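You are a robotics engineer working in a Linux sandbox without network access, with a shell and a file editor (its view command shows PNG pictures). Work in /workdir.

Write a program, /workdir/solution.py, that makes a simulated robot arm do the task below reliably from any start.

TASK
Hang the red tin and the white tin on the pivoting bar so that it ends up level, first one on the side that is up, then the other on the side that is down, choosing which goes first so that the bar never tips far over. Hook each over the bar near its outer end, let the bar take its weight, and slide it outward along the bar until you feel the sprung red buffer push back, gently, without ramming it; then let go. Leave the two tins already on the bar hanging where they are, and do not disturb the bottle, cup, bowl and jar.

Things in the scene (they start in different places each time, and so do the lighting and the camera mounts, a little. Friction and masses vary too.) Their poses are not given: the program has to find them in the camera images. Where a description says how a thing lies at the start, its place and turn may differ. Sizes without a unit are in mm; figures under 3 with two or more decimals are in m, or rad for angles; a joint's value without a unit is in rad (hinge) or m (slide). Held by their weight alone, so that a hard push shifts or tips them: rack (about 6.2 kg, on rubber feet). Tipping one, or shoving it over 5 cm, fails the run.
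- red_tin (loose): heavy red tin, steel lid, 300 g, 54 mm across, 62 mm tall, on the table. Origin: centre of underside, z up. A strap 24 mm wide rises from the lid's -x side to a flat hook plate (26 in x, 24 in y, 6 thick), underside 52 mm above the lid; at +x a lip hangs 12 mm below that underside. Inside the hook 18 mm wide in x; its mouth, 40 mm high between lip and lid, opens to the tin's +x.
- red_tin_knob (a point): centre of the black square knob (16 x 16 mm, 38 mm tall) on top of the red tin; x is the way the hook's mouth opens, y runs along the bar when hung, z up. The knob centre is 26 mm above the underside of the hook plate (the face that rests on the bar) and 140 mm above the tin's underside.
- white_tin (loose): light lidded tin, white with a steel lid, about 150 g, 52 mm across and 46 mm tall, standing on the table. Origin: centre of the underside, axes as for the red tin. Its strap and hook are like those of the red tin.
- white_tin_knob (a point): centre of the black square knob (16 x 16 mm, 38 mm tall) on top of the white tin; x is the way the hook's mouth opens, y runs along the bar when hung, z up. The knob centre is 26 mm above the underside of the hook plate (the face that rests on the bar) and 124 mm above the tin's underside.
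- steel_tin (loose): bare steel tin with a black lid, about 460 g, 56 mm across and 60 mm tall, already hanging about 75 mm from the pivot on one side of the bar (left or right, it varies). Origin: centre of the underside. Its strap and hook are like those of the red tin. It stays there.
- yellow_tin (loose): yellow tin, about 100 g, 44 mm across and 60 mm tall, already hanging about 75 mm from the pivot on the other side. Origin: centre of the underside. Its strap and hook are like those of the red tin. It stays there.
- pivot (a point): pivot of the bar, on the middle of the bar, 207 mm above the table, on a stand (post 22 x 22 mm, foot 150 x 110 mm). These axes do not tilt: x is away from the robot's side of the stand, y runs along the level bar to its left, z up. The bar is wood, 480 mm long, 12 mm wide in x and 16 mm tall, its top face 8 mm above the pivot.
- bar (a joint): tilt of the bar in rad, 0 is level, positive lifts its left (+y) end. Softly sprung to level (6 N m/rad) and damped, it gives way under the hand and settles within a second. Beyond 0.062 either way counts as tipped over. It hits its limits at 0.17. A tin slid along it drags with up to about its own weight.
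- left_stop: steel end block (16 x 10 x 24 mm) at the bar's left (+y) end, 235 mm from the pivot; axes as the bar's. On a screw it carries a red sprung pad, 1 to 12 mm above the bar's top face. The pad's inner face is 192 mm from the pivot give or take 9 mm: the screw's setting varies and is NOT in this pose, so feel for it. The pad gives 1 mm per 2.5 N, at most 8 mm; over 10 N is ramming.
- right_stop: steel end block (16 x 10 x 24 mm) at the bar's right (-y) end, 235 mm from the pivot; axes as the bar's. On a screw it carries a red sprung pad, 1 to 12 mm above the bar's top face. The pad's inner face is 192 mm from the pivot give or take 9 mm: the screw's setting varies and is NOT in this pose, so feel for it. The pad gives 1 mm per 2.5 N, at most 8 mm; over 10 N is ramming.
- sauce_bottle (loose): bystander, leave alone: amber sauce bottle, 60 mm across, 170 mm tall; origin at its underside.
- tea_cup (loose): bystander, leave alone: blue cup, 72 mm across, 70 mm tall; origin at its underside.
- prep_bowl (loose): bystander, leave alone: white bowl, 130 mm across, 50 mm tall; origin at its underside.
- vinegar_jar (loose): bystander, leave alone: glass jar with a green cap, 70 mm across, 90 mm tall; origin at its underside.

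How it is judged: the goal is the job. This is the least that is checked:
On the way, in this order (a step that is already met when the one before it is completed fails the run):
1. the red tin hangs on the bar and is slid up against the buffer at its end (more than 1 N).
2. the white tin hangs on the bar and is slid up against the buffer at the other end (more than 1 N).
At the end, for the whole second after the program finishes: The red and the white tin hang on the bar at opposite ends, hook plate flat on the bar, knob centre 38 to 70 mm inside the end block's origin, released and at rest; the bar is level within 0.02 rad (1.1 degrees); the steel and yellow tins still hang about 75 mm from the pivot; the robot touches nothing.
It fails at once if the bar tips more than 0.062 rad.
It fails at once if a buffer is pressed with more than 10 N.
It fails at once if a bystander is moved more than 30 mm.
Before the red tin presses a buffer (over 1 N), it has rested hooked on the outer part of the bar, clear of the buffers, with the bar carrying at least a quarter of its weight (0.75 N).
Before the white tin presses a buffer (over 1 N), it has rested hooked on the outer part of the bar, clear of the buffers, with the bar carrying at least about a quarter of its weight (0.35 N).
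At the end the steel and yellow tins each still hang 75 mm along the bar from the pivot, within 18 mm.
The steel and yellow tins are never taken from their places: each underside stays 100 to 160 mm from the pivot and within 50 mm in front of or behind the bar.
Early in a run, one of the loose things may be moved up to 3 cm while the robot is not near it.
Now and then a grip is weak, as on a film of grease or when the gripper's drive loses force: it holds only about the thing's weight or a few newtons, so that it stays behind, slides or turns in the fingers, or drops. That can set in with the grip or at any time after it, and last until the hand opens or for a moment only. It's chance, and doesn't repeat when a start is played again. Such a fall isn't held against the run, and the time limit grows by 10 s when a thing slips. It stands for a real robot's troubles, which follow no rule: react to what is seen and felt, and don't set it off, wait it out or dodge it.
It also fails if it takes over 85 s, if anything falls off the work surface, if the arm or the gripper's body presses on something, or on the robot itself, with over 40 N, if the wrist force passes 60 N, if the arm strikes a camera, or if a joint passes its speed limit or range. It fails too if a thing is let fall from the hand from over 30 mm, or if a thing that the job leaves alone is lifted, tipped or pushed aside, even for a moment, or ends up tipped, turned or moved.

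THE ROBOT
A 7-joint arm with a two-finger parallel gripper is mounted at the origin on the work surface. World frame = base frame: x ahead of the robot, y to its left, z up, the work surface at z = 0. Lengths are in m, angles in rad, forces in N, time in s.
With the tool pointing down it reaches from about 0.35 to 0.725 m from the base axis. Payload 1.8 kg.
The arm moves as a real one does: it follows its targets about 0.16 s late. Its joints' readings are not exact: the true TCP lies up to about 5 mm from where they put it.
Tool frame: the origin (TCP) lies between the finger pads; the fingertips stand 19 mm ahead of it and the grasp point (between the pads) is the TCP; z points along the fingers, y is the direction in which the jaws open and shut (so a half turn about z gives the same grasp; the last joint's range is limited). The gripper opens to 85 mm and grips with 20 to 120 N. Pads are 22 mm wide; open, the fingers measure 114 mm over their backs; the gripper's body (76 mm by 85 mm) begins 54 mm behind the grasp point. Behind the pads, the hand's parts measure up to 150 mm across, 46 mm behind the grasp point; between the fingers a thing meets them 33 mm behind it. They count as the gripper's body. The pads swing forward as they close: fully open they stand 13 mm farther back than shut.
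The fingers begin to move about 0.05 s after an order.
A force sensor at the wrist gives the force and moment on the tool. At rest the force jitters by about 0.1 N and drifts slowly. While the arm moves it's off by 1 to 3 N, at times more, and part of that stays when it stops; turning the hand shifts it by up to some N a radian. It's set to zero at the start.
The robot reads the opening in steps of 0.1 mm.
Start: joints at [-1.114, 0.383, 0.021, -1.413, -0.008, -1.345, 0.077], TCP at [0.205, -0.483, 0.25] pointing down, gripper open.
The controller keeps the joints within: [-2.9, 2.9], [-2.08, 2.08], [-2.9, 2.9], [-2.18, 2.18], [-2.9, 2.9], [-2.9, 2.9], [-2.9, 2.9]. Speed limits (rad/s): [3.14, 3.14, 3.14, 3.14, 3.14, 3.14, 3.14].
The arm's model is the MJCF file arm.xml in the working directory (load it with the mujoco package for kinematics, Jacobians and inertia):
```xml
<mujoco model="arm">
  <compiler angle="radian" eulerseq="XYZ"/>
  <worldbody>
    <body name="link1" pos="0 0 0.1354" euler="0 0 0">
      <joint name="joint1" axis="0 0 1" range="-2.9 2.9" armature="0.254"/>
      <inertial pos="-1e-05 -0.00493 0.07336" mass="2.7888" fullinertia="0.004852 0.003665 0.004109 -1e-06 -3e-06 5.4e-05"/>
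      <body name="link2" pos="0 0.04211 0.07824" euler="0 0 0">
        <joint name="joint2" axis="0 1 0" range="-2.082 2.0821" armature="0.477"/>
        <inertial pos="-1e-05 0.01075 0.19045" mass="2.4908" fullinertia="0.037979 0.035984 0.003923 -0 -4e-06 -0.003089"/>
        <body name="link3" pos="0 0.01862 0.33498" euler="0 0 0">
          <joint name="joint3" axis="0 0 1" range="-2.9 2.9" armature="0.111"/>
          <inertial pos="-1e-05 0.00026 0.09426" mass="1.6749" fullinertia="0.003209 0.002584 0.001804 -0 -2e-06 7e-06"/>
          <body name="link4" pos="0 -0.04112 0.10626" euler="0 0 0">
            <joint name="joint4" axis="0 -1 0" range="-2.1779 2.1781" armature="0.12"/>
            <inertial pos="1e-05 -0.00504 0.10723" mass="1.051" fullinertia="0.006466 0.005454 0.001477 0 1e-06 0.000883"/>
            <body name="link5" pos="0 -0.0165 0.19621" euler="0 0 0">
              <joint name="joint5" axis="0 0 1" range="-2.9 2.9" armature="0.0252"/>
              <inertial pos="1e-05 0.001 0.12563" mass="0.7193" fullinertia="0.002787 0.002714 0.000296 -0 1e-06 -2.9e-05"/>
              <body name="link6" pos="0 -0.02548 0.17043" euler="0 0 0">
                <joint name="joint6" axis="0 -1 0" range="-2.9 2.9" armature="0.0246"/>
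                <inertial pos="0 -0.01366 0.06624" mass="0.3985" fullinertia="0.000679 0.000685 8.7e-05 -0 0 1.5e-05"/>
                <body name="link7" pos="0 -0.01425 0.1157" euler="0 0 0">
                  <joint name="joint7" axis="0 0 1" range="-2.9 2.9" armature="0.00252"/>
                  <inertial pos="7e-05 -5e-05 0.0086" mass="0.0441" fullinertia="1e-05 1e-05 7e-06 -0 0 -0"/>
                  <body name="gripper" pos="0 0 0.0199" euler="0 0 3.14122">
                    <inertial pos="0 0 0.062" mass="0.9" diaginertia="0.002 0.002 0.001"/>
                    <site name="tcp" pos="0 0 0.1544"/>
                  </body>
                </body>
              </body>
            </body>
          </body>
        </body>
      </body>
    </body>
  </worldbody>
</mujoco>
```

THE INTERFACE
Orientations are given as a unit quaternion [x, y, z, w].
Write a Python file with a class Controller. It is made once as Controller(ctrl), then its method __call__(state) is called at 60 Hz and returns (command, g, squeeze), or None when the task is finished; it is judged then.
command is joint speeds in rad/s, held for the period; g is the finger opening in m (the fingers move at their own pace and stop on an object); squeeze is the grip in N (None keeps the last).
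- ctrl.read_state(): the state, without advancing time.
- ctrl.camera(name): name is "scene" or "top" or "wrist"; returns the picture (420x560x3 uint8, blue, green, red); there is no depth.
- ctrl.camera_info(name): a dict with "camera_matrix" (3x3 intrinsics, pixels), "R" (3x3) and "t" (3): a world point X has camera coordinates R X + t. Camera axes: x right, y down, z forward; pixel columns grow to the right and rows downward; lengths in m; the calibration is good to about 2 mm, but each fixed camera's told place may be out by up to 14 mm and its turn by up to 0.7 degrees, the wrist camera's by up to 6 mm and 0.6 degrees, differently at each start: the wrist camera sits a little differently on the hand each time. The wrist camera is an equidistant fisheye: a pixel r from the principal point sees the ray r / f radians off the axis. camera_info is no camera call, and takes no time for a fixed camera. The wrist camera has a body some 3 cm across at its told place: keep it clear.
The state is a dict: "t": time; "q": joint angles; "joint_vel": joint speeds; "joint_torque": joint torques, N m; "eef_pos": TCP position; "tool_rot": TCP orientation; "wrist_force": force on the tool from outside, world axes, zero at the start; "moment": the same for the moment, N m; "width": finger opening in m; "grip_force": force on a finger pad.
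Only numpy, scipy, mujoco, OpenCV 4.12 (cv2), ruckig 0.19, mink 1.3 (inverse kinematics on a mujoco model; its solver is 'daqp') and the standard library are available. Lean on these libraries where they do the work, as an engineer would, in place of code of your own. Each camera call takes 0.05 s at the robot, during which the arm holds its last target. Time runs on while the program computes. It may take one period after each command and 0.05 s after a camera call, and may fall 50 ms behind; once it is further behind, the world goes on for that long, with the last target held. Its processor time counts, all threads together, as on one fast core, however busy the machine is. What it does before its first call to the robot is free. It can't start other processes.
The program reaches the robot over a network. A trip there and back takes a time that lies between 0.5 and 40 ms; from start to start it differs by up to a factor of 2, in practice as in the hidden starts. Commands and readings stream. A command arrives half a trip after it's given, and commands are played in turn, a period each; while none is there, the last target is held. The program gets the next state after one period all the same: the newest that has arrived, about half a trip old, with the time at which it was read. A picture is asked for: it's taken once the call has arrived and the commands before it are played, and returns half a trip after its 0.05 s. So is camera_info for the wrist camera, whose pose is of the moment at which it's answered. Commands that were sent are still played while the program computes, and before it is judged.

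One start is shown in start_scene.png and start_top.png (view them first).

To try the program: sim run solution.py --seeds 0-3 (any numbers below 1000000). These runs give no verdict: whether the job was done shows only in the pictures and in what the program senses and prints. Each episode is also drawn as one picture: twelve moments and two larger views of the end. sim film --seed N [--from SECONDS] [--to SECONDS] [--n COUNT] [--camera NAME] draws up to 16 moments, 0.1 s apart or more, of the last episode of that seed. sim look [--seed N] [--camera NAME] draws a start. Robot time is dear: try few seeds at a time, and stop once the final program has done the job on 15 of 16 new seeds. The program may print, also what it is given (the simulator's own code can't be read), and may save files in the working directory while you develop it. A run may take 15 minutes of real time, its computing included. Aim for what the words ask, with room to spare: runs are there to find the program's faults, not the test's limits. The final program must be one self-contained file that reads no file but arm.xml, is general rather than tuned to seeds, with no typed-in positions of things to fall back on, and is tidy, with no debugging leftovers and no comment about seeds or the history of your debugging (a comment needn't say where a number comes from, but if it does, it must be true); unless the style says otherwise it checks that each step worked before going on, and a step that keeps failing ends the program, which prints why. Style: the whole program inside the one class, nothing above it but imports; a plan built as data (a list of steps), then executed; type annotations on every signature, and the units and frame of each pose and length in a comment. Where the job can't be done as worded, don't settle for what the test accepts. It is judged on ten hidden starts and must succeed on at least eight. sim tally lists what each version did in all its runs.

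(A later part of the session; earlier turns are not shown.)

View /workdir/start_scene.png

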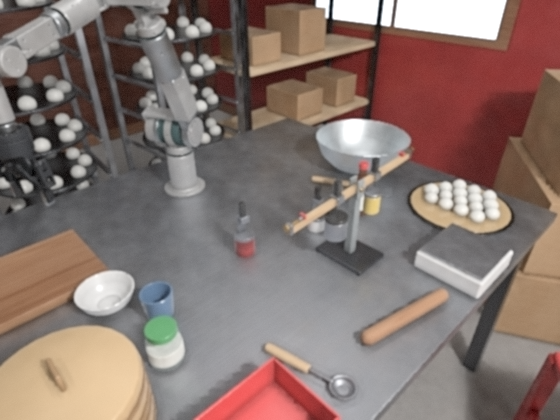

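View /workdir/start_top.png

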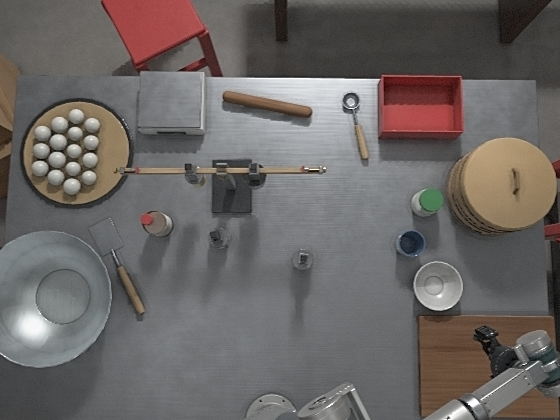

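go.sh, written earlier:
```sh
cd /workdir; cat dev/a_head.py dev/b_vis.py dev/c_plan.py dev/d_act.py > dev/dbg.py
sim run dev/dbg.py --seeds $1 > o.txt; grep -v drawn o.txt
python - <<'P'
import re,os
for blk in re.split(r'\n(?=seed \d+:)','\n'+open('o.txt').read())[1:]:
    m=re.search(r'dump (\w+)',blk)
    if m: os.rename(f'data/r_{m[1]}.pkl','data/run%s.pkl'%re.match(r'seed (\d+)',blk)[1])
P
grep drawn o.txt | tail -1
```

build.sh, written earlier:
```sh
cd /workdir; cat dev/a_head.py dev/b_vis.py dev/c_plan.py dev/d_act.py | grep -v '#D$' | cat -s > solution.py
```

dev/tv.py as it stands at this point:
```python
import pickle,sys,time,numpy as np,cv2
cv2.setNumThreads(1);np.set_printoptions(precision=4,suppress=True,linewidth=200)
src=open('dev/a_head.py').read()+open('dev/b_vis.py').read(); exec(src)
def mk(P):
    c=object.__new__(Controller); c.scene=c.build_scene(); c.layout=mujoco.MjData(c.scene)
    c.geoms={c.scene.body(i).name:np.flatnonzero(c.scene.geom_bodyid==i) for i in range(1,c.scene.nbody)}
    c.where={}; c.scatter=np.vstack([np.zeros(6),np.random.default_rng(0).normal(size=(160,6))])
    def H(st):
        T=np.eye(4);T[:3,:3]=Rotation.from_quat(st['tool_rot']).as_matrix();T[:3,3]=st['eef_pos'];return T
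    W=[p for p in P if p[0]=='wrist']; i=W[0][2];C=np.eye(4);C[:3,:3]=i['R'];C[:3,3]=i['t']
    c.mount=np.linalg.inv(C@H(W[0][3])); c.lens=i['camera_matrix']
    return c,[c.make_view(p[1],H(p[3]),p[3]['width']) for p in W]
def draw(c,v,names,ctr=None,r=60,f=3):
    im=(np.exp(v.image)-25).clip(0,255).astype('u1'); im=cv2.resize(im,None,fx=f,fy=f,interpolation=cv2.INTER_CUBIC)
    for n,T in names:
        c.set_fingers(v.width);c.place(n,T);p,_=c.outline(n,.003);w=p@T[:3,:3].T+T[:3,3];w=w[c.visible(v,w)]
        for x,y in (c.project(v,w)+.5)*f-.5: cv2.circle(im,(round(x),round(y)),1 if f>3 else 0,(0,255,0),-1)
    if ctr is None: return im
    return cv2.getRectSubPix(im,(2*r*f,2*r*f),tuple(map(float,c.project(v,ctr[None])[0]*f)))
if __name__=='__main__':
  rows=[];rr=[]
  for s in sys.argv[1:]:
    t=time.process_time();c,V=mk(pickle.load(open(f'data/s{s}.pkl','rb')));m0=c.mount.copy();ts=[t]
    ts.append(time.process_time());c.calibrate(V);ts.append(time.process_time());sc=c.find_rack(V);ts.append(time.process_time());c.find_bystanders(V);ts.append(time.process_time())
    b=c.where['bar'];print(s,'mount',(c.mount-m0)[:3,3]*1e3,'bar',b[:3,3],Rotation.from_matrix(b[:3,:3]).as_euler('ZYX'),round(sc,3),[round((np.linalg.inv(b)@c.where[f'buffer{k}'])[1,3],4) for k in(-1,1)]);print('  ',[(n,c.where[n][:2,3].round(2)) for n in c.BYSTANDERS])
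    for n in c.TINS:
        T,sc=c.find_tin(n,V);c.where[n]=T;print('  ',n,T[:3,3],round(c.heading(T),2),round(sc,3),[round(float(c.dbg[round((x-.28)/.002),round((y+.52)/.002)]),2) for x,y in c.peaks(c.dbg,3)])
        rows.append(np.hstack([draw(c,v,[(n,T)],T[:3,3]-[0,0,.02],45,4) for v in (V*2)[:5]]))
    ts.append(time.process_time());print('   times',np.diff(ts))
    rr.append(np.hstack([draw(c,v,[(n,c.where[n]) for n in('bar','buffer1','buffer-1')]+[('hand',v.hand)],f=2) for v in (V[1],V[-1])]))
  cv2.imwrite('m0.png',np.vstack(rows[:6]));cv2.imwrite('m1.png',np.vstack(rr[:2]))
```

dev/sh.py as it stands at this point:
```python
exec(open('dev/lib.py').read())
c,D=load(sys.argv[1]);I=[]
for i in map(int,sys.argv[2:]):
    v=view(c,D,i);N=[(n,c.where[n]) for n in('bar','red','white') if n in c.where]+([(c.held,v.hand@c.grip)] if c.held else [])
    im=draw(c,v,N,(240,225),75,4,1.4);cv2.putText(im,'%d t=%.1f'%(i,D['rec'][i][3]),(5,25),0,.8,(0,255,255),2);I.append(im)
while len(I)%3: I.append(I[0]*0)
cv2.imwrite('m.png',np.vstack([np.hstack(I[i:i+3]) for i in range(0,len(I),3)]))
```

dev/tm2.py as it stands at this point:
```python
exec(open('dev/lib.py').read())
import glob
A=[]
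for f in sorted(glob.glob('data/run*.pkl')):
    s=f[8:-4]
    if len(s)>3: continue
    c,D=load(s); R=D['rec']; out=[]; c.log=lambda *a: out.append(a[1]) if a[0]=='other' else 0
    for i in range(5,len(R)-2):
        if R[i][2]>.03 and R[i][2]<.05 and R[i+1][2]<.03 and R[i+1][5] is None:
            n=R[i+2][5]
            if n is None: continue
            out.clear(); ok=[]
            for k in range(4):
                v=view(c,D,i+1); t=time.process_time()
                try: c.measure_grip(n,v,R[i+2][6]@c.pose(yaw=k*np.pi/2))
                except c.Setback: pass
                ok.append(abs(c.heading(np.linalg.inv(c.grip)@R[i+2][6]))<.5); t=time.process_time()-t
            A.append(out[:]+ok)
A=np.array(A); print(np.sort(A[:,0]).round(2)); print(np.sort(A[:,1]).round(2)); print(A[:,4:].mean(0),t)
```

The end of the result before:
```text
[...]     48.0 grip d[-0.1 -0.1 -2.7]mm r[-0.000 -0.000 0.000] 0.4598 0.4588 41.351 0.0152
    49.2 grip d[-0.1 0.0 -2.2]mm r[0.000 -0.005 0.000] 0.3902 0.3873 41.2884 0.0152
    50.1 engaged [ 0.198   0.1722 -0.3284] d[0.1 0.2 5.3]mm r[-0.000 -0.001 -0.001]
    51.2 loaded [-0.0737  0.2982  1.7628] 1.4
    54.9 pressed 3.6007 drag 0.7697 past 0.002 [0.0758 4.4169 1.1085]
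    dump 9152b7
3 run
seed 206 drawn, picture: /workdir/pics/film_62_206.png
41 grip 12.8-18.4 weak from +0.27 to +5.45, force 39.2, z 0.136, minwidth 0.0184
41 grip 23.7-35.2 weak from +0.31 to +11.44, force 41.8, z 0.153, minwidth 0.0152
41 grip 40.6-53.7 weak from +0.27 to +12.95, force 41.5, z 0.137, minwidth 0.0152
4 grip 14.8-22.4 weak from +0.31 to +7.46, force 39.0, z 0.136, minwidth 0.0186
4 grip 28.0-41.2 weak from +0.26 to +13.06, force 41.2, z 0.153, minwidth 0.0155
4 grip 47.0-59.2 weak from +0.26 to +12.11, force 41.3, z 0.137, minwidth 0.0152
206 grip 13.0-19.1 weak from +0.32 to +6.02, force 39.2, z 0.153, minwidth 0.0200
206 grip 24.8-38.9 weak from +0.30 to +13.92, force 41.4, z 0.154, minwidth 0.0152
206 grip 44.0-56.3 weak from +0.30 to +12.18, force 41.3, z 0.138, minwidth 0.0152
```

```bash
cd /workdir; bash dev/build.sh; awk 'length>120{print FNR": "$0}' solution.py; grep -n "#D\|self.log\|self.rec\b" solution.py; python - <<'P'
import ast,re
s=open('solution.py').read(); t=ast.parse(s)
for n in ast.walk(t):
    if isinstance(n,ast.FunctionDef):
        if n.returns is None or any(a.annotation is None for a in n.args.args if a.arg!='self'): print('unannotated',n.name)
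        if len(re.findall(r'\b'+n.name+r'\b',s))<2: print('unused',n.name)
        st={x.id for x in ast.walk(n) if isinstance(x,ast.Name) and isinstance(x.ctx,ast.Store)}; ld={x.id for x in ast.walk(n) if isinstance(x,ast.Name) and isinstance(x.ctx,ast.Load)}
        if st-ld-{'_'}: print('unused vars',n.name,st-ld)
for c in set(re.findall(r'\b[A-Z][A-Z_]{2,}\b',s)):
    if len(re.findall(r'\b'+c+r'\b',s))<2: print('const',c)
P
sed -n 1,140p solution.py
```

```text
unused __init__
unused __call__
const NOT
const BORDER_CONSTANT
const ZYX
const INTER_NEAREST
import itertools
from dataclasses import dataclass
from typing import Any, Callable, Iterator, Optional, Sequence

import cv2
import mink
import mujoco
import numpy as np
from ruckig import InputParameter, Ruckig, Trajectory
from scipy.interpolate import CubicSpline
from scipy.ndimage import gaussian_filter1d, shift
from scipy.spatial.transform import Rotation

class Controller:
    """Hangs the red tin, then the white tin, on the pivoting bar and slides each up to its buffer.

    Lengths are in m, angles in rad, forces in N, times in s. A pose is a 4x4 matrix, in the world
    frame unless its comment says otherwise. The other frames: "tool" has its origin at the TCP; "hook"
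    has a tin's axes and its origin under the middle of the hook plate, and a tin's pose is that of its
    hook; "bar" has its origin at the pivot and tilts with the bar. Methods that take robot time are
    generators that yield one joint target per period.
    """

    @dataclass(frozen=True)
    class Tin:
        radius: float
        height: float  # of the body, without strap and hook
        weight: float
        load: float  # how much of the weight the bar is to carry before the hand lets go

    @dataclass
    class View:
        """One wrist picture."""
        hand: np.ndarray  # tool pose when it was taken
        width: float  # finger opening when it was taken
        image: np.ndarray  # logarithm of blue, green and red
        edges: np.ndarray  # edge strength (0 to 1) times cos and sin of twice the edge normal's angle
        unknown: Optional[np.ndarray] = None  # 1 for pixels that the scene model does not account for

    @dataclass
    class Transfer:
        """A way to take a tin and bring it somewhere, checked for reach and clearance."""
        grasp: np.ndarray  # tool pose in the hook frame
        entry: list[np.ndarray]  # tool poses: overhead, then the last stop before the grasp
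        carry: list[np.ndarray]  # tin poses, from just off the table to the goal

    class Setback(Exception):
        """A step did not work."""

    # The steps in order, as (method, tin). The heavy red tin goes first, on the side that is up: the
    # white one first would leave the red one to go on the low side and tip the bar.
    PLAN = [("survey", "table"), ("make_room", "red"),
            ("take", "red"), ("carry", "red"), ("hook", "red"), ("slide", "red"), ("release", "red"),
            ("take", "white"), ("carry", "white"), ("hook", "white"), ("slide", "white"), ("release", "white"),
            ("check_level", "bar")]
    TRIES = 4  # setbacks that are recovered from; one more ends the program

    DT = 1 / 60
    TIME_LIMIT = 85.0
    TINS = {"red": Tin(0.027, 0.062, 2.94, 2.5), "white": Tin(0.026, 0.046, 1.47, 1.4)}
    BYSTANDERS = {"bottle": (0.016, 0.170), "cup": (0.036, 0.070),
                  "jar": (0.035, 0.090), "bowl": (0.065, 0.050)}  # radius and world z of the top rim
    HOOK_RISE = 0.052  # from the lid up to the hook plate
    PIVOT_HEIGHT = 0.207  # world z
    BAR_TOP = 0.008  # bar z of the top face
    BAR_STIFFNESS = 6.4  # N m/rad: the spring, and a little for the tins hanging below the pivot
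    PAD_FACE = 0.192  # bar |y| of a buffer's inner face at the middle of its range
    PRESS = 2.8  # push on a buffer, over the sliding drag, at which the slide stops
    PLATE_HALF = 0.012  # hook y of the plate's edge

    OPEN = 0.0854  # finger opening, fully open
    AJAR = 0.042  # finger opening around a knob
    SQUEEZE = 40.0  # kept low: a cocked knob that snaps square in the jaws jerks the last joint
    FIRM_SQUEEZE = 80.0  # holds a toppled tin out level by its knob
    GRASP_HEIGHT = 0.038  # hook z of the TCP: keeps the fingertips above the buffers
    MOUTH_HEIGHT = 0.022  # of the hook plate over the bar while the bar passes through the mouth
    LIFT = 0.02  # world z by which a tin is first raised: clears the stand's foot
    OVERHEAD = 0.31  # world z of the TCP at which the empty hand clears everything
    MARGIN = 0.015  # clearance wanted along a path
    LEAST_MARGIN = 0.003  # clearance accepted at a cramped grasp
    SHOULDER = np.array([0, 0, 0.2136])  # world
    WRIST_TO_TCP = 0.29
    REACH = (0.391, 0.797)  # distance from shoulder to wrist
    ANY_TURN = np.arange(-4, 5) * np.pi / 8  # turns of the tool on a knob that will do for setting a tin aside
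    # Ways to carry a tin, best first: world z of the hook, extra lean to stay in reach, detour in front of the bar.
    CROSSINGS = [(0.24, 0, False), (0.24, 0, True), (0.30, 0, False), (0.30, 0, True),
                 (0.36, 0, True), (0.36, 0.3, True), (0.35, 0.6, True)]
    SURVEY = [((0.58, -0.08, 0.34), 0.15), ((0.58, 0.18, 0.34), 0.15), ((0.36, 0.22, 0.36), 0.5),
              ((0.36, 0.04, 0.36), 0.5), ((0.36, -0.14, 0.36), 0.5)]  # viewpoints: world TCP, forward lean

    CELL = 0.002  # cell size of the plan views
    GRID_X = np.arange(0.28, 0.76, CELL)  # world x and y covered by the plan views
    GRID_Y = np.arange(-0.52, 0.54, CELL)
    OPEN_TABLE = 0.38  # world |y| within which loose tins are looked for; beyond it there is clutter
    GOOD_MATCH, LEAST_MATCH = 0.22, 0.17  # mean edge strength under a fitted tin
    BAR_MATCH = 0.28  # the least under a fitted bar
    PARKED = np.array([[1, 0, 0, 0], [0, 1, 0, 0], [0, 0, 1, -2], [0, 0, 0, 1.0]])  # pose of a thing not found

    def __init__(self, ctrl: Any) -> None:
        cv2.setNumThreads(1)
        self.scene = self.build_scene()
        self.layout = mujoco.MjData(self.scene)
        self.geoms = {self.scene.body(body).name: np.flatnonzero(self.scene.geom_bodyid == body)
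                      for body in range(1, self.scene.nbody)}
        self.scatter = np.vstack([np.zeros(6), np.random.default_rng(0).normal(size=(160, 6))])  # trial steps of a fit
        arm = mujoco.MjModel.from_xml_path("arm.xml")
        self.arm = mink.Configuration(arm)
        self.tcp_task = mink.FrameTask("tcp", "site", position_cost=1.0, orientation_cost=0.3)
        self.posture_task = mink.PostureTask(arm, cost=[1e-3, 1e-3, 5e-3, 1e-3, 3e-3, 1e-3, 1e-3])
        self.ready = np.array([0, 0.3, 0, -1.5, 0, -1.3, 0])  # joint angles: elbow up, tool down
        self.posture_task.set_target(self.ready)
        self.motion_limits = [mink.ConfigurationLimit(arm, min_distance_from_limits=0.005)]
        self.planning_limits = [mink.ConfigurationLimit(arm, min_distance_from_limits=0.03)]  # room for corrections
        self.where: dict[str, np.ndarray] = {}  # pose of each thing found and not in the hand
        self.side: dict[str, int] = {}  # each tin's end of the bar, as the sign of bar y
        self.hooked: dict[str, float] = {}  # bar y of a tin that is over the bar but not finished
        self.hung: list[str] = []  # finished tins
        self.working_on = ""  # the tin last reached for
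        self.held: Optional[str] = None
        self.weakened = False  # whether the pads' force has dipped since the grip was last measured
        self.trail: list[np.ndarray] = []  # poses the held tin has passed since it left the table
        self.free = np.zeros(3)  # wrist force, world axes, just before a contact is made
        self.grip = np.eye(4)  # pose of the held tin in the tool frame
        self.transfer: Optional[Controller.Transfer] = None
        self.opening, self.squeeze = self.OPEN, self.SQUEEZE
        self.surveyed = False  # whether the loose tins' poses can be trusted

        self.ctrl = ctrl
        self.state = ctrl.read_state()
        self.target = np.array(self.state["q"])
        self.forces = [np.array(self.state["wrist_force"])]  # world axes, one per period
        info = ctrl.camera_info("wrist")
        self.lens = np.array(info["camera_matrix"])
        to_camera = np.vstack([np.c_[info["R"], info["t"]], (0, 0, 0, 1)])
        self.mount = np.linalg.inv(to_camera @ self.hand())  # camera pose in the tool frame
        self.script = self.execute()

    def __call__(self, state: dict[str, Any]) -> Optional[tuple[np.ndarray, float, float]]:
        self.state = state
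        self.forces.append(np.array(state["wrist_force"]))
```

```bash
cd /workdir; python - <<'P'
exec(open('dev/ed.py').read())
edit('dev/a_head.py',[("white one first would leave the red one to go on the low side and tip the bar.","white one first would only level the bar, and the red one would then tip it.")])
P
echo "sed -i 's/^class Controller:/\nclass Controller:/' solution.py" >> dev/build.sh; bash dev/build.sh; sed -n 10,16p solution.py; md5sum solution.py; sim run solution.py --seeds 210-217 > f1.txt; grep -v drawn f1.txt | sed 's/(forces.*limit)//'
```

```text
from scipy.interpolate import CubicSpline
from scipy.ndimage import gaussian_filter1d, shift
from scipy.spatial.transform import Rotation


class Controller:
    """Hangs the red tin, then the white tin, on the pivoting bar and slides each up to its buffer.
6c9ae88bee59f1a85f870ccaa1b27c49  solution.py
seed 210: ran (50.02 s, 1.2 s of it while the program computed)
  peaks : {'wrist_N': 5.69, 'joint_speed': 0.49}
  printed:
    Both tins hang at their buffers; the bar is level (+0.005 rad).
seed 211: ran (50.36 s, 1.35 s of it while the program computed)
  peaks : {'wrist_N': 5.47, 'joint_speed': 0.49}
  printed:
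    Both tins hang at their buffers; the bar is level (-0.003 rad).
seed 212: ran (49.17 s, 1.39 s of it while the program computed)
  peaks : {'wrist_N': 5.3, 'joint_speed': 0.49}
  printed:
    Both tins hang at their buffers; the bar is level (-0.003 rad).
seed 213: ran (47.31 s, 1.61 s of it while the program computed)
  peaks : {'wrist_N': 4.34, 'joint_speed': 0.49}
  printed:
    Both tins hang at their buffers; the bar is level (-0.001 rad).
seed 214: ran (62.63 s, 1.46 s of it while the program computed)
  peaks : {'wrist_N': 5.34, 'joint_speed': 1.03}
  printed:
    32.9 s, take white: the grip is weak.
    40.1 s, take white: the grip is weak.
    Both tins hang at their buffers; the bar is level (-0.002 rad).
seed 215: ran (57.03 s, 1.36 s of it while the program computed)
  peaks : {'wrist_N': 5.35, 'joint_speed': 0.49}
  printed:
    14.3 s, take red: the grip is weak.
    Both tins hang at their buffers; the bar is level (+0.013 rad).
seed 216: ran (60.54 s, 1.57 s of it while the program computed)
  peaks : {'wrist_N': 10.1, 'joint_speed': 0.49}
  printed:
    Both tins hang at their buffers; the bar is level (-0.010 rad).
seed 217: ran (48.41 s, 1.14 s of it while the program computed)
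  peaks : {'wrist_N': 5.36, 'joint_speed': 0.49}
  printed:
    Both tins hang at their buffers; the bar is level (+0.001 rad).
8 run
```

```bash
cd /workdir; sim film --seed 214 --from 31.6 --to 34.6 --n 16 --camera wrist; sim film --seed 214 --from 38.8 --to 41.8 --n 16 --camera wrist; sim tally | tail -3
```

```text
picture: /workdir/pics/part_4_214.png
picture: /workdir/pics/part_5_214.png
version 19, dev/dbg.py: 2 runs, on seeds 41,206; peak wrist force 12 N, highest fall 1 mm, largest shift of a thing to be left alone 0 mm
version 20, dev/dbg.py: 3 runs, on seeds 4,41,206; peak wrist force 13 N, highest fall 0 mm, largest shift of a thing to be left alone 0 mm
version 21, solution.py as it stands: 8 runs, on seeds 210-217; peak wrist force 10 N, highest fall 0 mm, largest shift of a thing to be left alone 0 mm
```

View /workdir/pics/part_4_214.png

View /workdir/pics/part_5_214.png

```bash
cd /workdir; cat > dev/tj.py <<'P'
exec(open('dev/lib.py').read())
for s in sys.argv[1:]:
    c,D=load(s);L=D['log'];V=abs(L[:,15:22])
    print(s,'max',V.max(0),L[V.argmax(0),0])
    m=(L[:,10]<.035)
    for i in np.flatnonzero(m&(V[:,4:].max(1)>.25)&(np.linalg.norm(np.diff(L[:,1:4],axis=0,prepend=L[:1,1:4]),axis=1)<.002)&(V[:,:4].max(1)<.15)): print('  ',L[i,[0,10,11,14]],L[i,15:22])
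P
python dev/tj.py 41 4 206
```

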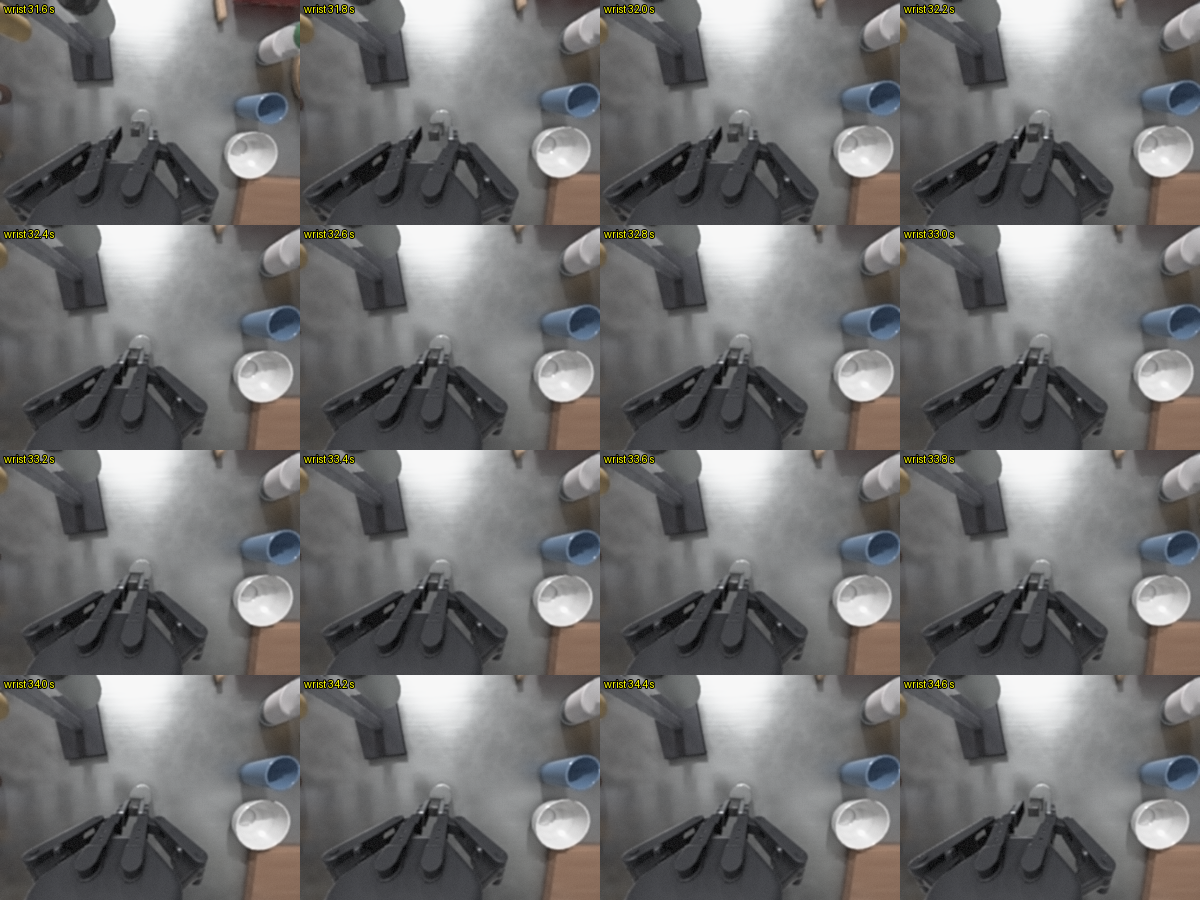

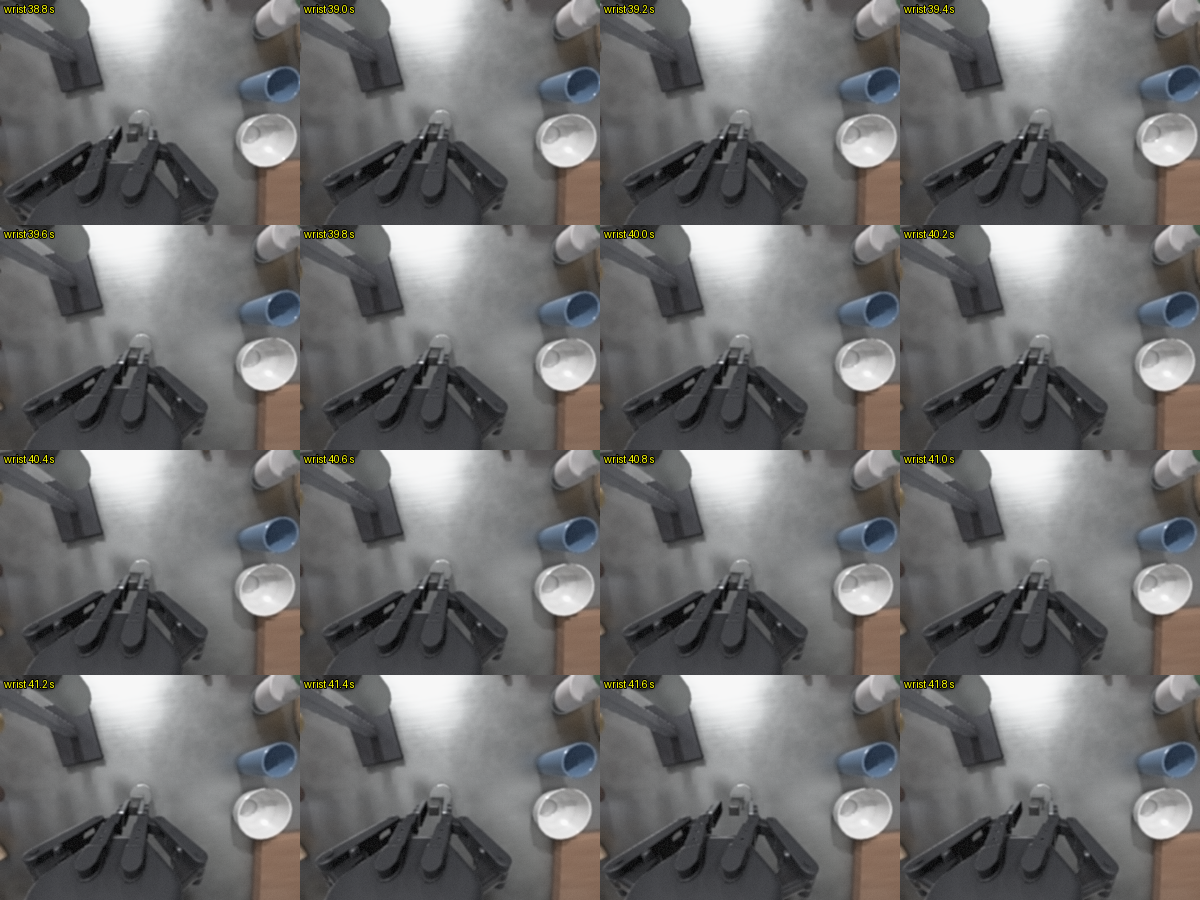

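```text
41 max [1.2849 1.2078 0.9811 1.5331 0.8109 0.9954 1.4684] [ 0.8417  4.1333  9.5833  4.1167  4.1833 19.2083  7.1417]
   [12.8417  0.02    8.9774  0.0358] [ 0.0038 -0.0038  0.0008  0.0103  0.0989  0.0049  0.6586]
   [12.8583  0.0185 40.9125  0.0022] [ 0.0211  0.0014  0.0133 -0.0095 -0.1223 -0.0046 -0.4122]
   [14.225   0.0184 39.086   0.0283] [-0.1312 -0.0965  0.0045 -0.1455  0.0336  0.0218  0.2643]
   [15.0583  0.0184 39.2443 -0.0109] [-0.1009 -0.0537  0.0108  0.0809  0.0795 -0.1414 -0.2513]
   [15.075   0.0184 39.2425 -0.0049] [-0.1138 -0.0529  0.0104  0.0613  0.0932 -0.1208 -0.2943]
   [15.0917  0.0184 39.2431 -0.01  ] [-0.1275 -0.0521  0.0097  0.0402  0.1044 -0.1005 -0.3398]
   [15.1083  0.0184 39.2403 -0.0032] [-0.1397 -0.0544  0.0091  0.0217  0.1144 -0.0882 -0.3818]
   [16.5917  0.0184 39.207  -0.0165] [-0.0196  0.111   0.019  -0.1458  0.003   0.2528 -0.1139]
   [23.7167  0.0152 34.3998  0.0328] [-0.0119 -0.0161  0.0121  0.0172  0.1221  0.0059  0.3216]
   [24.1583  0.0152 41.5995 -0.0221] [-0.0091 -0.0355  0.0029  0.0527  0.0029 -0.3543  0.0342]
   [24.175   0.0152 41.6082 -0.0054] [-0.0093 -0.0639 -0.0079  0.0611  0.0399 -0.41    0.033 ]
   [24.1917  0.0152 41.5856  0.0073] [-0.0114 -0.0824 -0.0054  0.0463  0.0365 -0.3007  0.0963]
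   [24.2083  0.0152 41.5875  0.0248] [-0.0049 -0.087  -0.0127  0.0587  0.0255 -0.2032  0.2899]
   [24.225   0.0152 41.6127  0.0127] [-0.0056 -0.087  -0.0022  0.1001 -0.0143 -0.1565  0.4167]
   [26.375   0.0152 41.5863  0.0077] [ 0.0274  0.0314 -0.0014  0.0286 -0.0577 -0.0151  0.3368]
   [26.3917  0.0152 41.5927  0.0001] [ 0.0373  0.0272 -0.0011  0.0237 -0.1111 -0.0106  0.3938]
   [41.025   0.0152 41.5919 -0.0127] [-0.0079 -0.0281  0.0077  0.0311  0.0033 -0.2718  0.0215]
4 max [1.2811 1.2302 0.9454 1.5341 0.8193 1.3984 1.4682] [ 0.8333  9.35    9.2     4.0417  4.0917 24.7917  7.0333]
   [14.8583  0.019  33.0719  0.0669] [ 0.0034 -0.0102 -0.0149 -0.005  -0.0092 -0.0154 -0.2549]
   [22.1167  0.0186 39.4644  0.0159] [ 0.0027  0.0024 -0.0069 -0.0163 -0.0565  0.0025 -0.4177]
   [22.4167  0.0221  0.      0.0495] [ 0.006   0.0221 -0.0153 -0.0966  0.0044  0.4903 -0.0132]
   [28.0583  0.0164 17.8951  0.0621] [-0.0004 -0.0075  0.0053  0.0119  0.0425  0.0187 -1.0545]
   [28.075   0.0155 41.3119  0.0204] [ 0.0112  0.0004  0.0029 -0.0307 -0.0703  0.0425  0.5175]
   [28.45    0.0155 41.113   0.0339] [-0.011  -0.0413  0.0031  0.0438  0.0777 -0.3235 -0.0236]
   [28.4667  0.0155 41.1195  0.0276] [-0.0019 -0.0667 -0.0091  0.0471  0.0669 -0.3343 -0.0414]
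   [28.4833  0.0155 41.0989  0.021 ] [-0.0068 -0.0844 -0.004   0.051   0.0375 -0.2888 -0.0431]
   [29.3667  0.0155 41.0607  0.0291] [-0.0506 -0.0056  0.026   0.0032  0.0526  0.0003 -0.2564]
   [29.3833  0.0155 41.0606  0.0242] [-0.0575 -0.0064  0.0306  0.0034  0.0656 -0.0007 -0.2957]
   [29.4     0.0155 41.0619  0.0277] [-0.0641 -0.0066  0.0344  0.0032  0.0765  0.0002 -0.3311]
   [29.4167  0.0155 41.0694  0.0303] [-0.0706 -0.0074  0.0384  0.004   0.0831 -0.0007 -0.3638]
   [29.4333  0.0155 41.081   0.0299] [-0.0767 -0.0066  0.0407  0.0039  0.0884 -0.0005 -0.396 ]
   [29.45    0.0155 41.0902  0.0241] [-0.0819 -0.0071  0.0441  0.0055  0.0903 -0.0012 -0.4254]
   [29.4667  0.0155 41.0951  0.0259] [-0.0863 -0.0078  0.0459  0.0055  0.0918  0.0001 -0.4559]
   [29.4833  0.0155 41.0968  0.0253] [-0.0917 -0.0068  0.0478  0.0068  0.0946 -0.     -0.4873]
   [29.5     0.0155 41.0961  0.0329] [-0.0964 -0.0077  0.0497  0.0077  0.101   0.     -0.5153]
   [29.5167  0.0155 41.0926  0.0285] [-0.1007 -0.0069  0.0506  0.0089  0.1066  0.0002 -0.5379]
   [29.5333  0.0155 41.0948  0.0209] [-0.1035 -0.0075  0.05    0.0097  0.1108  0.0005 -0.5486]
   [29.55    0.0155 41.0987  0.032 ] [-0.1042 -0.0066  0.051   0.0106  0.1105  0.0002 -0.5559]
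   [29.5667  0.0155 41.0985  0.0329] [-0.1043 -0.0055  0.0509  0.0108  0.1102 -0.0005 -0.5634]
   [29.5833  0.0155 41.0986  0.029 ] [-0.1036 -0.0057  0.0499  0.0119  0.1103  0.0002 -0.566 ]
   [29.6     0.0155 41.0985  0.0295] [-0.1023 -0.0051  0.0479  0.0122  0.1109  0.0003 -0.5619]
   [29.6167  0.0155 41.0992  0.0271] [-0.0993 -0.0044  0.0462  0.0129  0.1089  0.0001 -0.5486]
   [29.6333  0.0155 41.1002  0.0308] [-0.0959 -0.0042  0.0436  0.0136  0.1059 -0.0011 -0.5333]
   [29.65    0.0155 41.1011  0.0252] [-0.0909 -0.0047  0.0421  0.0138  0.1034 -0.0004 -0.5128]
   [29.6667  0.0155 41.1021  0.0345] [-0.0869 -0.0058  0.0394  0.0152  0.0999 -0.001  -0.4879]
   [29.6833  0.0155 41.1032  0.0349] [-0.0819 -0.0083  0.0374  0.0179  0.099  -0.0012 -0.4597]
   [29.7     0.0155 41.1081  0.0305] [-0.0778 -0.0121  0.0345  0.0263  0.0967 -0.0168 -0.4196]
   [29.7167  0.0155 41.0991  0.0352] [-0.0726 -0.0176  0.0317  0.0351  0.089  -0.0409 -0.3822]
   [29.7333  0.0155 41.0959  0.0282] [-0.0651 -0.0251  0.0281  0.0449  0.0785 -0.0661 -0.3424]
   [33.375   0.0155 41.2638  0.0157] [-0.0102  0.0358 -0.0038  0.0577  0.0002 -0.0417 -0.3918]
   [41.15    0.0169  7.2551  0.0062] [-0.0015 -0.002  -0.0103 -0.0088  0.0185 -0.0089  0.4024]
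   [47.3833  0.0152 41.3916  0.0156] [-0.0205 -0.034   0.0138  0.0201  0.04   -0.259  -0.099 ]
206 max [1.2807 1.2089 0.9202 1.5341 0.8201 0.9212 1.4687] [ 0.8333  4.0583  9.5917  4.0417  4.0917 11.225   7.0333]
   [15.3     0.02   39.2612 -0.0365] [-0.0479 -0.0715  0.0225  0.0893  0.1587 -0.1381 -0.2529]
   [15.3167  0.02   39.2609 -0.0343] [-0.0488 -0.0681  0.0195  0.0698  0.1696 -0.1094 -0.3008]
   [15.3333  0.02   39.2587 -0.0487] [-0.0495 -0.0672  0.0151  0.0498  0.1786 -0.0849 -0.3395]
   [15.35    0.02   39.253  -0.0502] [-0.0793 -0.0712  0.0354  0.0296  0.203  -0.0678 -0.3943]
   [15.3667  0.02   39.2423 -0.0365] [-0.0909 -0.0701  0.0142  0.0213  0.277  -0.0476 -0.4647]
   [15.3833  0.02   39.2472 -0.0273] [-0.1001 -0.0699  0.0063  0.0056  0.275  -0.0399 -0.3866]
   [15.4167  0.02   39.2354 -0.0241] [-0.1185 -0.0724 -0.0056 -0.0024  0.2776 -0.0374 -0.2981]
   [15.4333  0.02   39.2479 -0.0389] [-0.1308 -0.0754 -0.0085  0.0009  0.311  -0.0202 -0.6258]
   [15.45    0.02   39.2588 -0.0093] [-0.1334 -0.0801  0.0002 -0.0006  0.2883 -0.0168 -0.6462]
   [15.4667  0.02   39.2626 -0.0296] [-0.1388 -0.084   0.002   0.0003  0.3014 -0.0102 -0.6961]
   [18.8167  0.02   39.9007 -0.0488] [-0.0337  0.029  -0.0067 -0.0126  0.2487  0.0182 -0.2694]
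   [19.15    0.0235  0.129  -0.0886] [-0.007   0.0481  0.1135 -0.0396 -0.5016  0.0037 -0.0042]
   [19.1667  0.026   0.0007 -0.0384] [ 0.0933  0.0536 -0.0064 -0.0673 -0.4061  0.0817 -0.0224]
   [19.2     0.0308  0.     -0.0404] [-0.0405  0.0047  0.0045 -0.0376  0.33   -0.0048 -0.1788]
   [24.8833  0.0152 41.5483 -0.0689] [ 0.005  -0.0178  0.0035 -0.028  -0.0161  0.1466  0.3952]
   [25.2833  0.0152 41.3315 -0.1232] [-0.0031 -0.0014  0.0119  0.0196 -0.0454 -0.1577 -0.5644]
   [25.3167  0.0152 41.3064 -0.0739] [-0.008  -0.0457  0.005   0.0392 -0.014  -0.2609  0.0736]
   [25.3333  0.0152 41.3053 -0.0618] [-0.0073 -0.0667  0.0028  0.0715 -0.0255 -0.3251  0.0655]
   [25.35    0.0152 41.3082 -0.0611] [-0.0122 -0.0829  0.0036  0.0995 -0.007  -0.3687  0.0686]
   [25.3833  0.0152 41.3548 -0.0179] [ 0.0013 -0.1004  0.0006  0.0998 -0.0314 -0.1714  1.0011]
   [25.55    0.0152 41.3727 -0.1042] [-0.0035 -0.0412  0.0049  0.0543 -0.0092 -0.0883 -0.2866]
   [25.5667  0.0152 41.3819 -0.0944] [-0.0005 -0.0375  0.0025  0.0368 -0.007  -0.0873 -0.2895]
   [27.1917  0.0152 41.3631 -0.0595] [ 0.0888 -0.0272 -0.0737  0.118  -0.0235 -0.1162  0.2563]
   [27.2083  0.0152 41.3693 -0.0684] [ 0.1035 -0.0336 -0.0676  0.0796 -0.0379 -0.0769  0.2694]
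   [30.4333  0.0152 41.3433 -0.0588] [-0.0192  0.0897  0.0034  0.0878  0.0594 -0.0004 -0.2821]
   [30.45    0.0152 41.3369 -0.0454] [-0.0238  0.0967  0.0033  0.1179  0.078   0.0126 -0.3174]
   [44.0083  0.0163  2.4246 -0.0567] [ 0.0005 -0.0002 -0.0004  0.0019 -0.0237 -0.0022 -0.3254]
   [44.025   0.0152 41.4777 -0.0605] [-0.0016 -0.0197  0.006  -0.0178 -0.0247  0.0841  0.4284]
   [44.4417  0.0152 41.3113 -0.0632] [-0.0025 -0.0426 -0.0053  0.0224  0.0735 -0.2693 -0.0373]
   [45.4167  0.0152 41.2769 -0.0563] [-0.07   -0.0224  0.0512 -0.0003  0.0591 -0.0011 -0.2598]
   [45.4333  0.0152 41.27   -0.0437] [-0.077  -0.024   0.0557 -0.001   0.0673 -0.002  -0.278 ]
   [45.45    0.0152 41.2628 -0.0572] [-0.0815 -0.0251  0.0601 -0.001   0.066  -0.0008 -0.2925]
   [45.4667  0.0152 41.2575 -0.0701] [-0.0852 -0.0267  0.0638 -0.0002  0.0575  0.0002 -0.305 ]
   [45.4833  0.0152 41.2528 -0.0573] [-0.0873 -0.0271  0.0654  0.0008  0.0463  0.0006 -0.3159]
   [45.5     0.0152 41.2479 -0.0455] [-0.0892 -0.0291  0.0659  0.      0.0402  0.     -0.3275]
   [45.5167  0.0152 41.244  -0.0449] [-0.0917 -0.0303  0.066   0.0007  0.0426 -0.0005 -0.3376]
   [45.5333  0.0152 41.2509 -0.0597] [-0.093  -0.031   0.065  -0.0003  0.0509 -0.0002 -0.3393]
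   [45.55    0.0152 41.2463 -0.0585] [-0.0928 -0.0317  0.0628 -0.0003  0.0532 -0.0006 -0.3272]
   [45.5667  0.0152 41.2418 -0.0541] [-0.0897 -0.033   0.0599 -0.0012  0.0475 -0.0009 -0.3131]
   [45.5833  0.0152 41.2455 -0.0451] [-0.0859 -0.0359  0.06    0.0025  0.0413 -0.0216 -0.2957]
   [45.6     0.0152 41.2507 -0.0442] [-0.0805 -0.041   0.0556  0.0007  0.0383 -0.038  -0.2763]
   [45.6167  0.0152 41.2679 -0.0545] [-0.0756 -0.0476  0.0505 -0.0015  0.0418 -0.062  -0.2516]
   [47.35    0.0152 41.3168 -0.0518] [ 0.0173  0.0222  0.0198  0.0238  0.2639 -0.0076  0.0258]
   [47.3833  0.0152 41.2879 -0.0175] [ 0.0702  0.0203  0.0086  0.0054  0.0198 -0.0198  0.3826]
   [47.4     0.0152 41.2936 -0.0265] [ 0.1044  0.0222  0.0023  0.0029 -0.1385 -0.0042  0.5572]
   [47.4333  0.0152 41.341  -0.0491] [-0.0147  0.0108  0.0108  0.0232  0.0825  0.0163 -0.3888]
   [47.45    0.0152 41.3187 -0.0212] [-0.0367  0.0114 -0.0352  0.0227  0.1881  0.0076 -0.3348]
   [47.4667  0.0152 41.2866  0.0024] [-0.0326  0.0082  0.0086  0.0045 -0.0162 -0.0212  0.2549]
   [47.4833  0.0152 41.2801 -0.0179] [ 0.0013  0.0108  0.0011 -0.0063 -0.1684 -0.0121  0.4772]
   [47.55    0.0152 41.3354 -0.0545] [-0.0432  0.0015 -0.0008  0.0072  0.048  -0.003  -0.2528]
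   [49.5583  0.0152 41.3328 -0.0556] [-0.001   0.0047  0.0027 -0.0509 -0.0287  0.0572  0.2914]
```

```bash
cd /workdir; bash dev/go.sh 214 | grep -vE " (buffer|eased|bar d|votes|found|rel|mount|other) ?" | cut -c1-130; python - <<'P'
exec(open('dev/lib.py').read())
import glob
for f in sorted(glob.glob('data/run*.pkl')):
    s=f[8:-4]; L=pickle.load(open(f,'rb'))['log']
    on=(L[:,10]<.022); idx=np.flatnonzero(np.diff(on.astype(int)))
    for a,b in zip(idx[::2],idx[1::2]):
        g=L[a+8:b-6]; j=abs(np.diff(g[:,14])); k=j.argmax()
        if j[k]>.09 or g[:,11].min()<.7*g[:,11].max(): print(s,'t %.2f (+%.2f) dMz %.2f w %.4f->%.4f F %.0f->%.0f minF %.0f'%(g[k,0],g[k,0]-L[a,0],j[k],g[max(k-3,0),10],g[min(k+4,len(g)-1),10],g[max(k-3,0),11],g[min(k+4,len(g)-1),11],g[:,11].min()))
P
```

```text
seed 214: ran (50.73 s, 1.57 s of it while the program computed)
  peaks (forces smoothed over 0.04 s; joint_speed as a share of its limit): {'wrist_N': 5.4, 'joint_speed': 0.49}
  printed:
    8.0 plan red lean 0.2 turn -0.0 [[0.435, 0.03, 0.31], [0.435, 0.03, 0.193], [0.435, 0.03, 0.134], [0.435, 0.03, 0.239], [0.556
    10.9 look d[-0.7 -0.2 0.0]mm r[0.000 0.000 0.085] 0.3047 0.1137
    12.2 look d[0.2 1.6 0.0]mm r[0.000 0.000 -0.059] 0.3098 0.1137
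    12.2 knob d[0.4 -0.1 0.0]mm r[0.000 0.000 0.058] 0.2204
    13.0 at grasp d[-0.2 -0.0 -0.0]mm r[0.000 0.001 -0.002] [ 1.6279 -5.1704 -0.6754]
    13.3 closed 0.0154 42.2492 [ 0.9612 -4.7365  1.0582]
    13.4 seated d[-0.4 0.0 -0.0]mm r[-0.000 -0.006 -0.074] 0.4091
    14.3 lifted [-0.7307  0.177  -2.6643]
    14.4 grip d[-0.6 0.1 -4.1]mm r[-0.000 -0.002 -0.000] 0.4174 0.4282 41.7913 0.0154
    17.0 grip d[-0.7 -0.7 -3.7]mm r[-0.000 -0.001 -0.000] 0.5431 0.5313 41.7255 0.0154
    18.9 grip d[-0.4 -0.8 -3.6]mm r[-0.000 -0.013 0.000] 0.3785 0.4091 41.8208 0.0154
    19.8 engaged [ 0.3225 -0.3692  0.5505] d[0.3 -0.5 5.3]mm r[-0.000 -0.001 0.000]
    21.2 loaded [ 0.319  -0.6437  3.3245] 2.5
    21.7 loaded [ 0.5822 -0.3448  3.3436] 2.5
    22.2 loaded [-0.4556 -0.572   2.3773] 2.5
    26.6 pressed 3.571 drag 0.7134 past 0.003 [-0.3453 -4.4423  2.2342]
    29.4 plan white lean 0.2 turn -0.0 [[0.448, -0.065, 0.31], [0.448, -0.065, 0.177], [0.448, -0.065, 0.118], [0.448, -0.065, 0.2
    31.3 look d[-1.9 -0.1 0.0]mm r[0.000 0.000 -0.095] 0.309 0.0977
    32.5 look d[1.4 0.5 0.0]mm r[0.000 0.000 0.003] 0.2829 0.0977
    32.5 knob d[0.1 0.6 0.0]mm r[0.000 0.000 -0.094] 0.2182
    33.6 at grasp d[0.0 -1.2 0.3]mm r[0.001 0.001 -0.000] [ 1.1609 -5.3699 -0.1338]
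    33.9 closed 0.0158 41.6134 [ 1.3165 -5.3923  0.4371]
    34.0 seated d[-0.1 0.3 -0.0]mm r[-0.000 0.007 0.058] 0.3717
    34.8 lifted [ 0.297  -0.3016 -2.0534]
    34.9 grip d[0.0 0.2 -5.6]mm r[0.000 0.012 0.000] 0.3831 0.3897 41.3439 0.0158
    37.5 grip d[0.4 -0.3 -5.0]mm r[0.000 -0.021 -0.000] 0.4504 0.4938 41.3831 0.0158
    38.8 grip d[1.0 -0.4 -4.1]mm r[-0.000 -0.022 0.000] 0.3782 0.4497 41.3597 0.0158
    39.7 engaged [-0.1075  0.1056  0.1736] d[1.1 2.5 5.3]mm r[0.000 -0.002 0.000]
    40.8 loaded [0.6695 0.1518 1.3655] 1.4
    44.1 pressed 3.7505 drag 0.6062 past 0.0009 [-1.4051  4.2839  1.3288]
    dump 4a2b0d
1 run
seed 214 drawn, picture: /workdir/pics/film_71_214.png
100 t 15.09 (+2.79) dMz 0.10 w 0.0143->0.0143 F 79->79 minF 79
102 t 12.92 (+0.40) dMz 0.12 w 0.0143->0.0143 F 79->79 minF 79
105 t 14.90 (+2.51) dMz 0.09 w 0.0144->0.0144 F 79->79 minF 78
11 t 16.27 (+2.82) dMz 0.10 w 0.0142->0.0142 F 79->79 minF 79
15 t 12.54 (+0.22) dMz 0.03 w 0.0144->0.0144 F 79->79 minF 0
18 t 13.42 (+0.29) dMz 0.03 w 0.0144->0.0157 F 79->12 minF 0
19 t 29.81 (+0.49) dMz 0.06 w 0.0143->0.0141 F 79->83 minF 15
27 t 13.12 (+0.32) dMz 0.02 w 0.0143->0.0157 F 80->14 minF 11
27 t 21.36 (+1.14) dMz 0.01 w 0.0159->0.0159 F 3->3 minF 3
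30 t 25.93 (+0.45) dMz 0.12 w 0.0144->0.0144 F 78->78 minF 78
9105 t 18.99 (+0.18) dMz 0.02 w 0.0037->0.0040 F 1->1 minF 1
9105 t 38.64 (+0.52) dMz 0.02 w 0.0144->0.0155 F 79->23 minF 20
9205 t 14.72 (+2.46) dMz 0.12 w 0.0144->0.0144 F 78->78 minF 78
9205 t 34.24 (+2.02) dMz 0.13 w 0.0151->0.0141 F 78->88 minF 77
```

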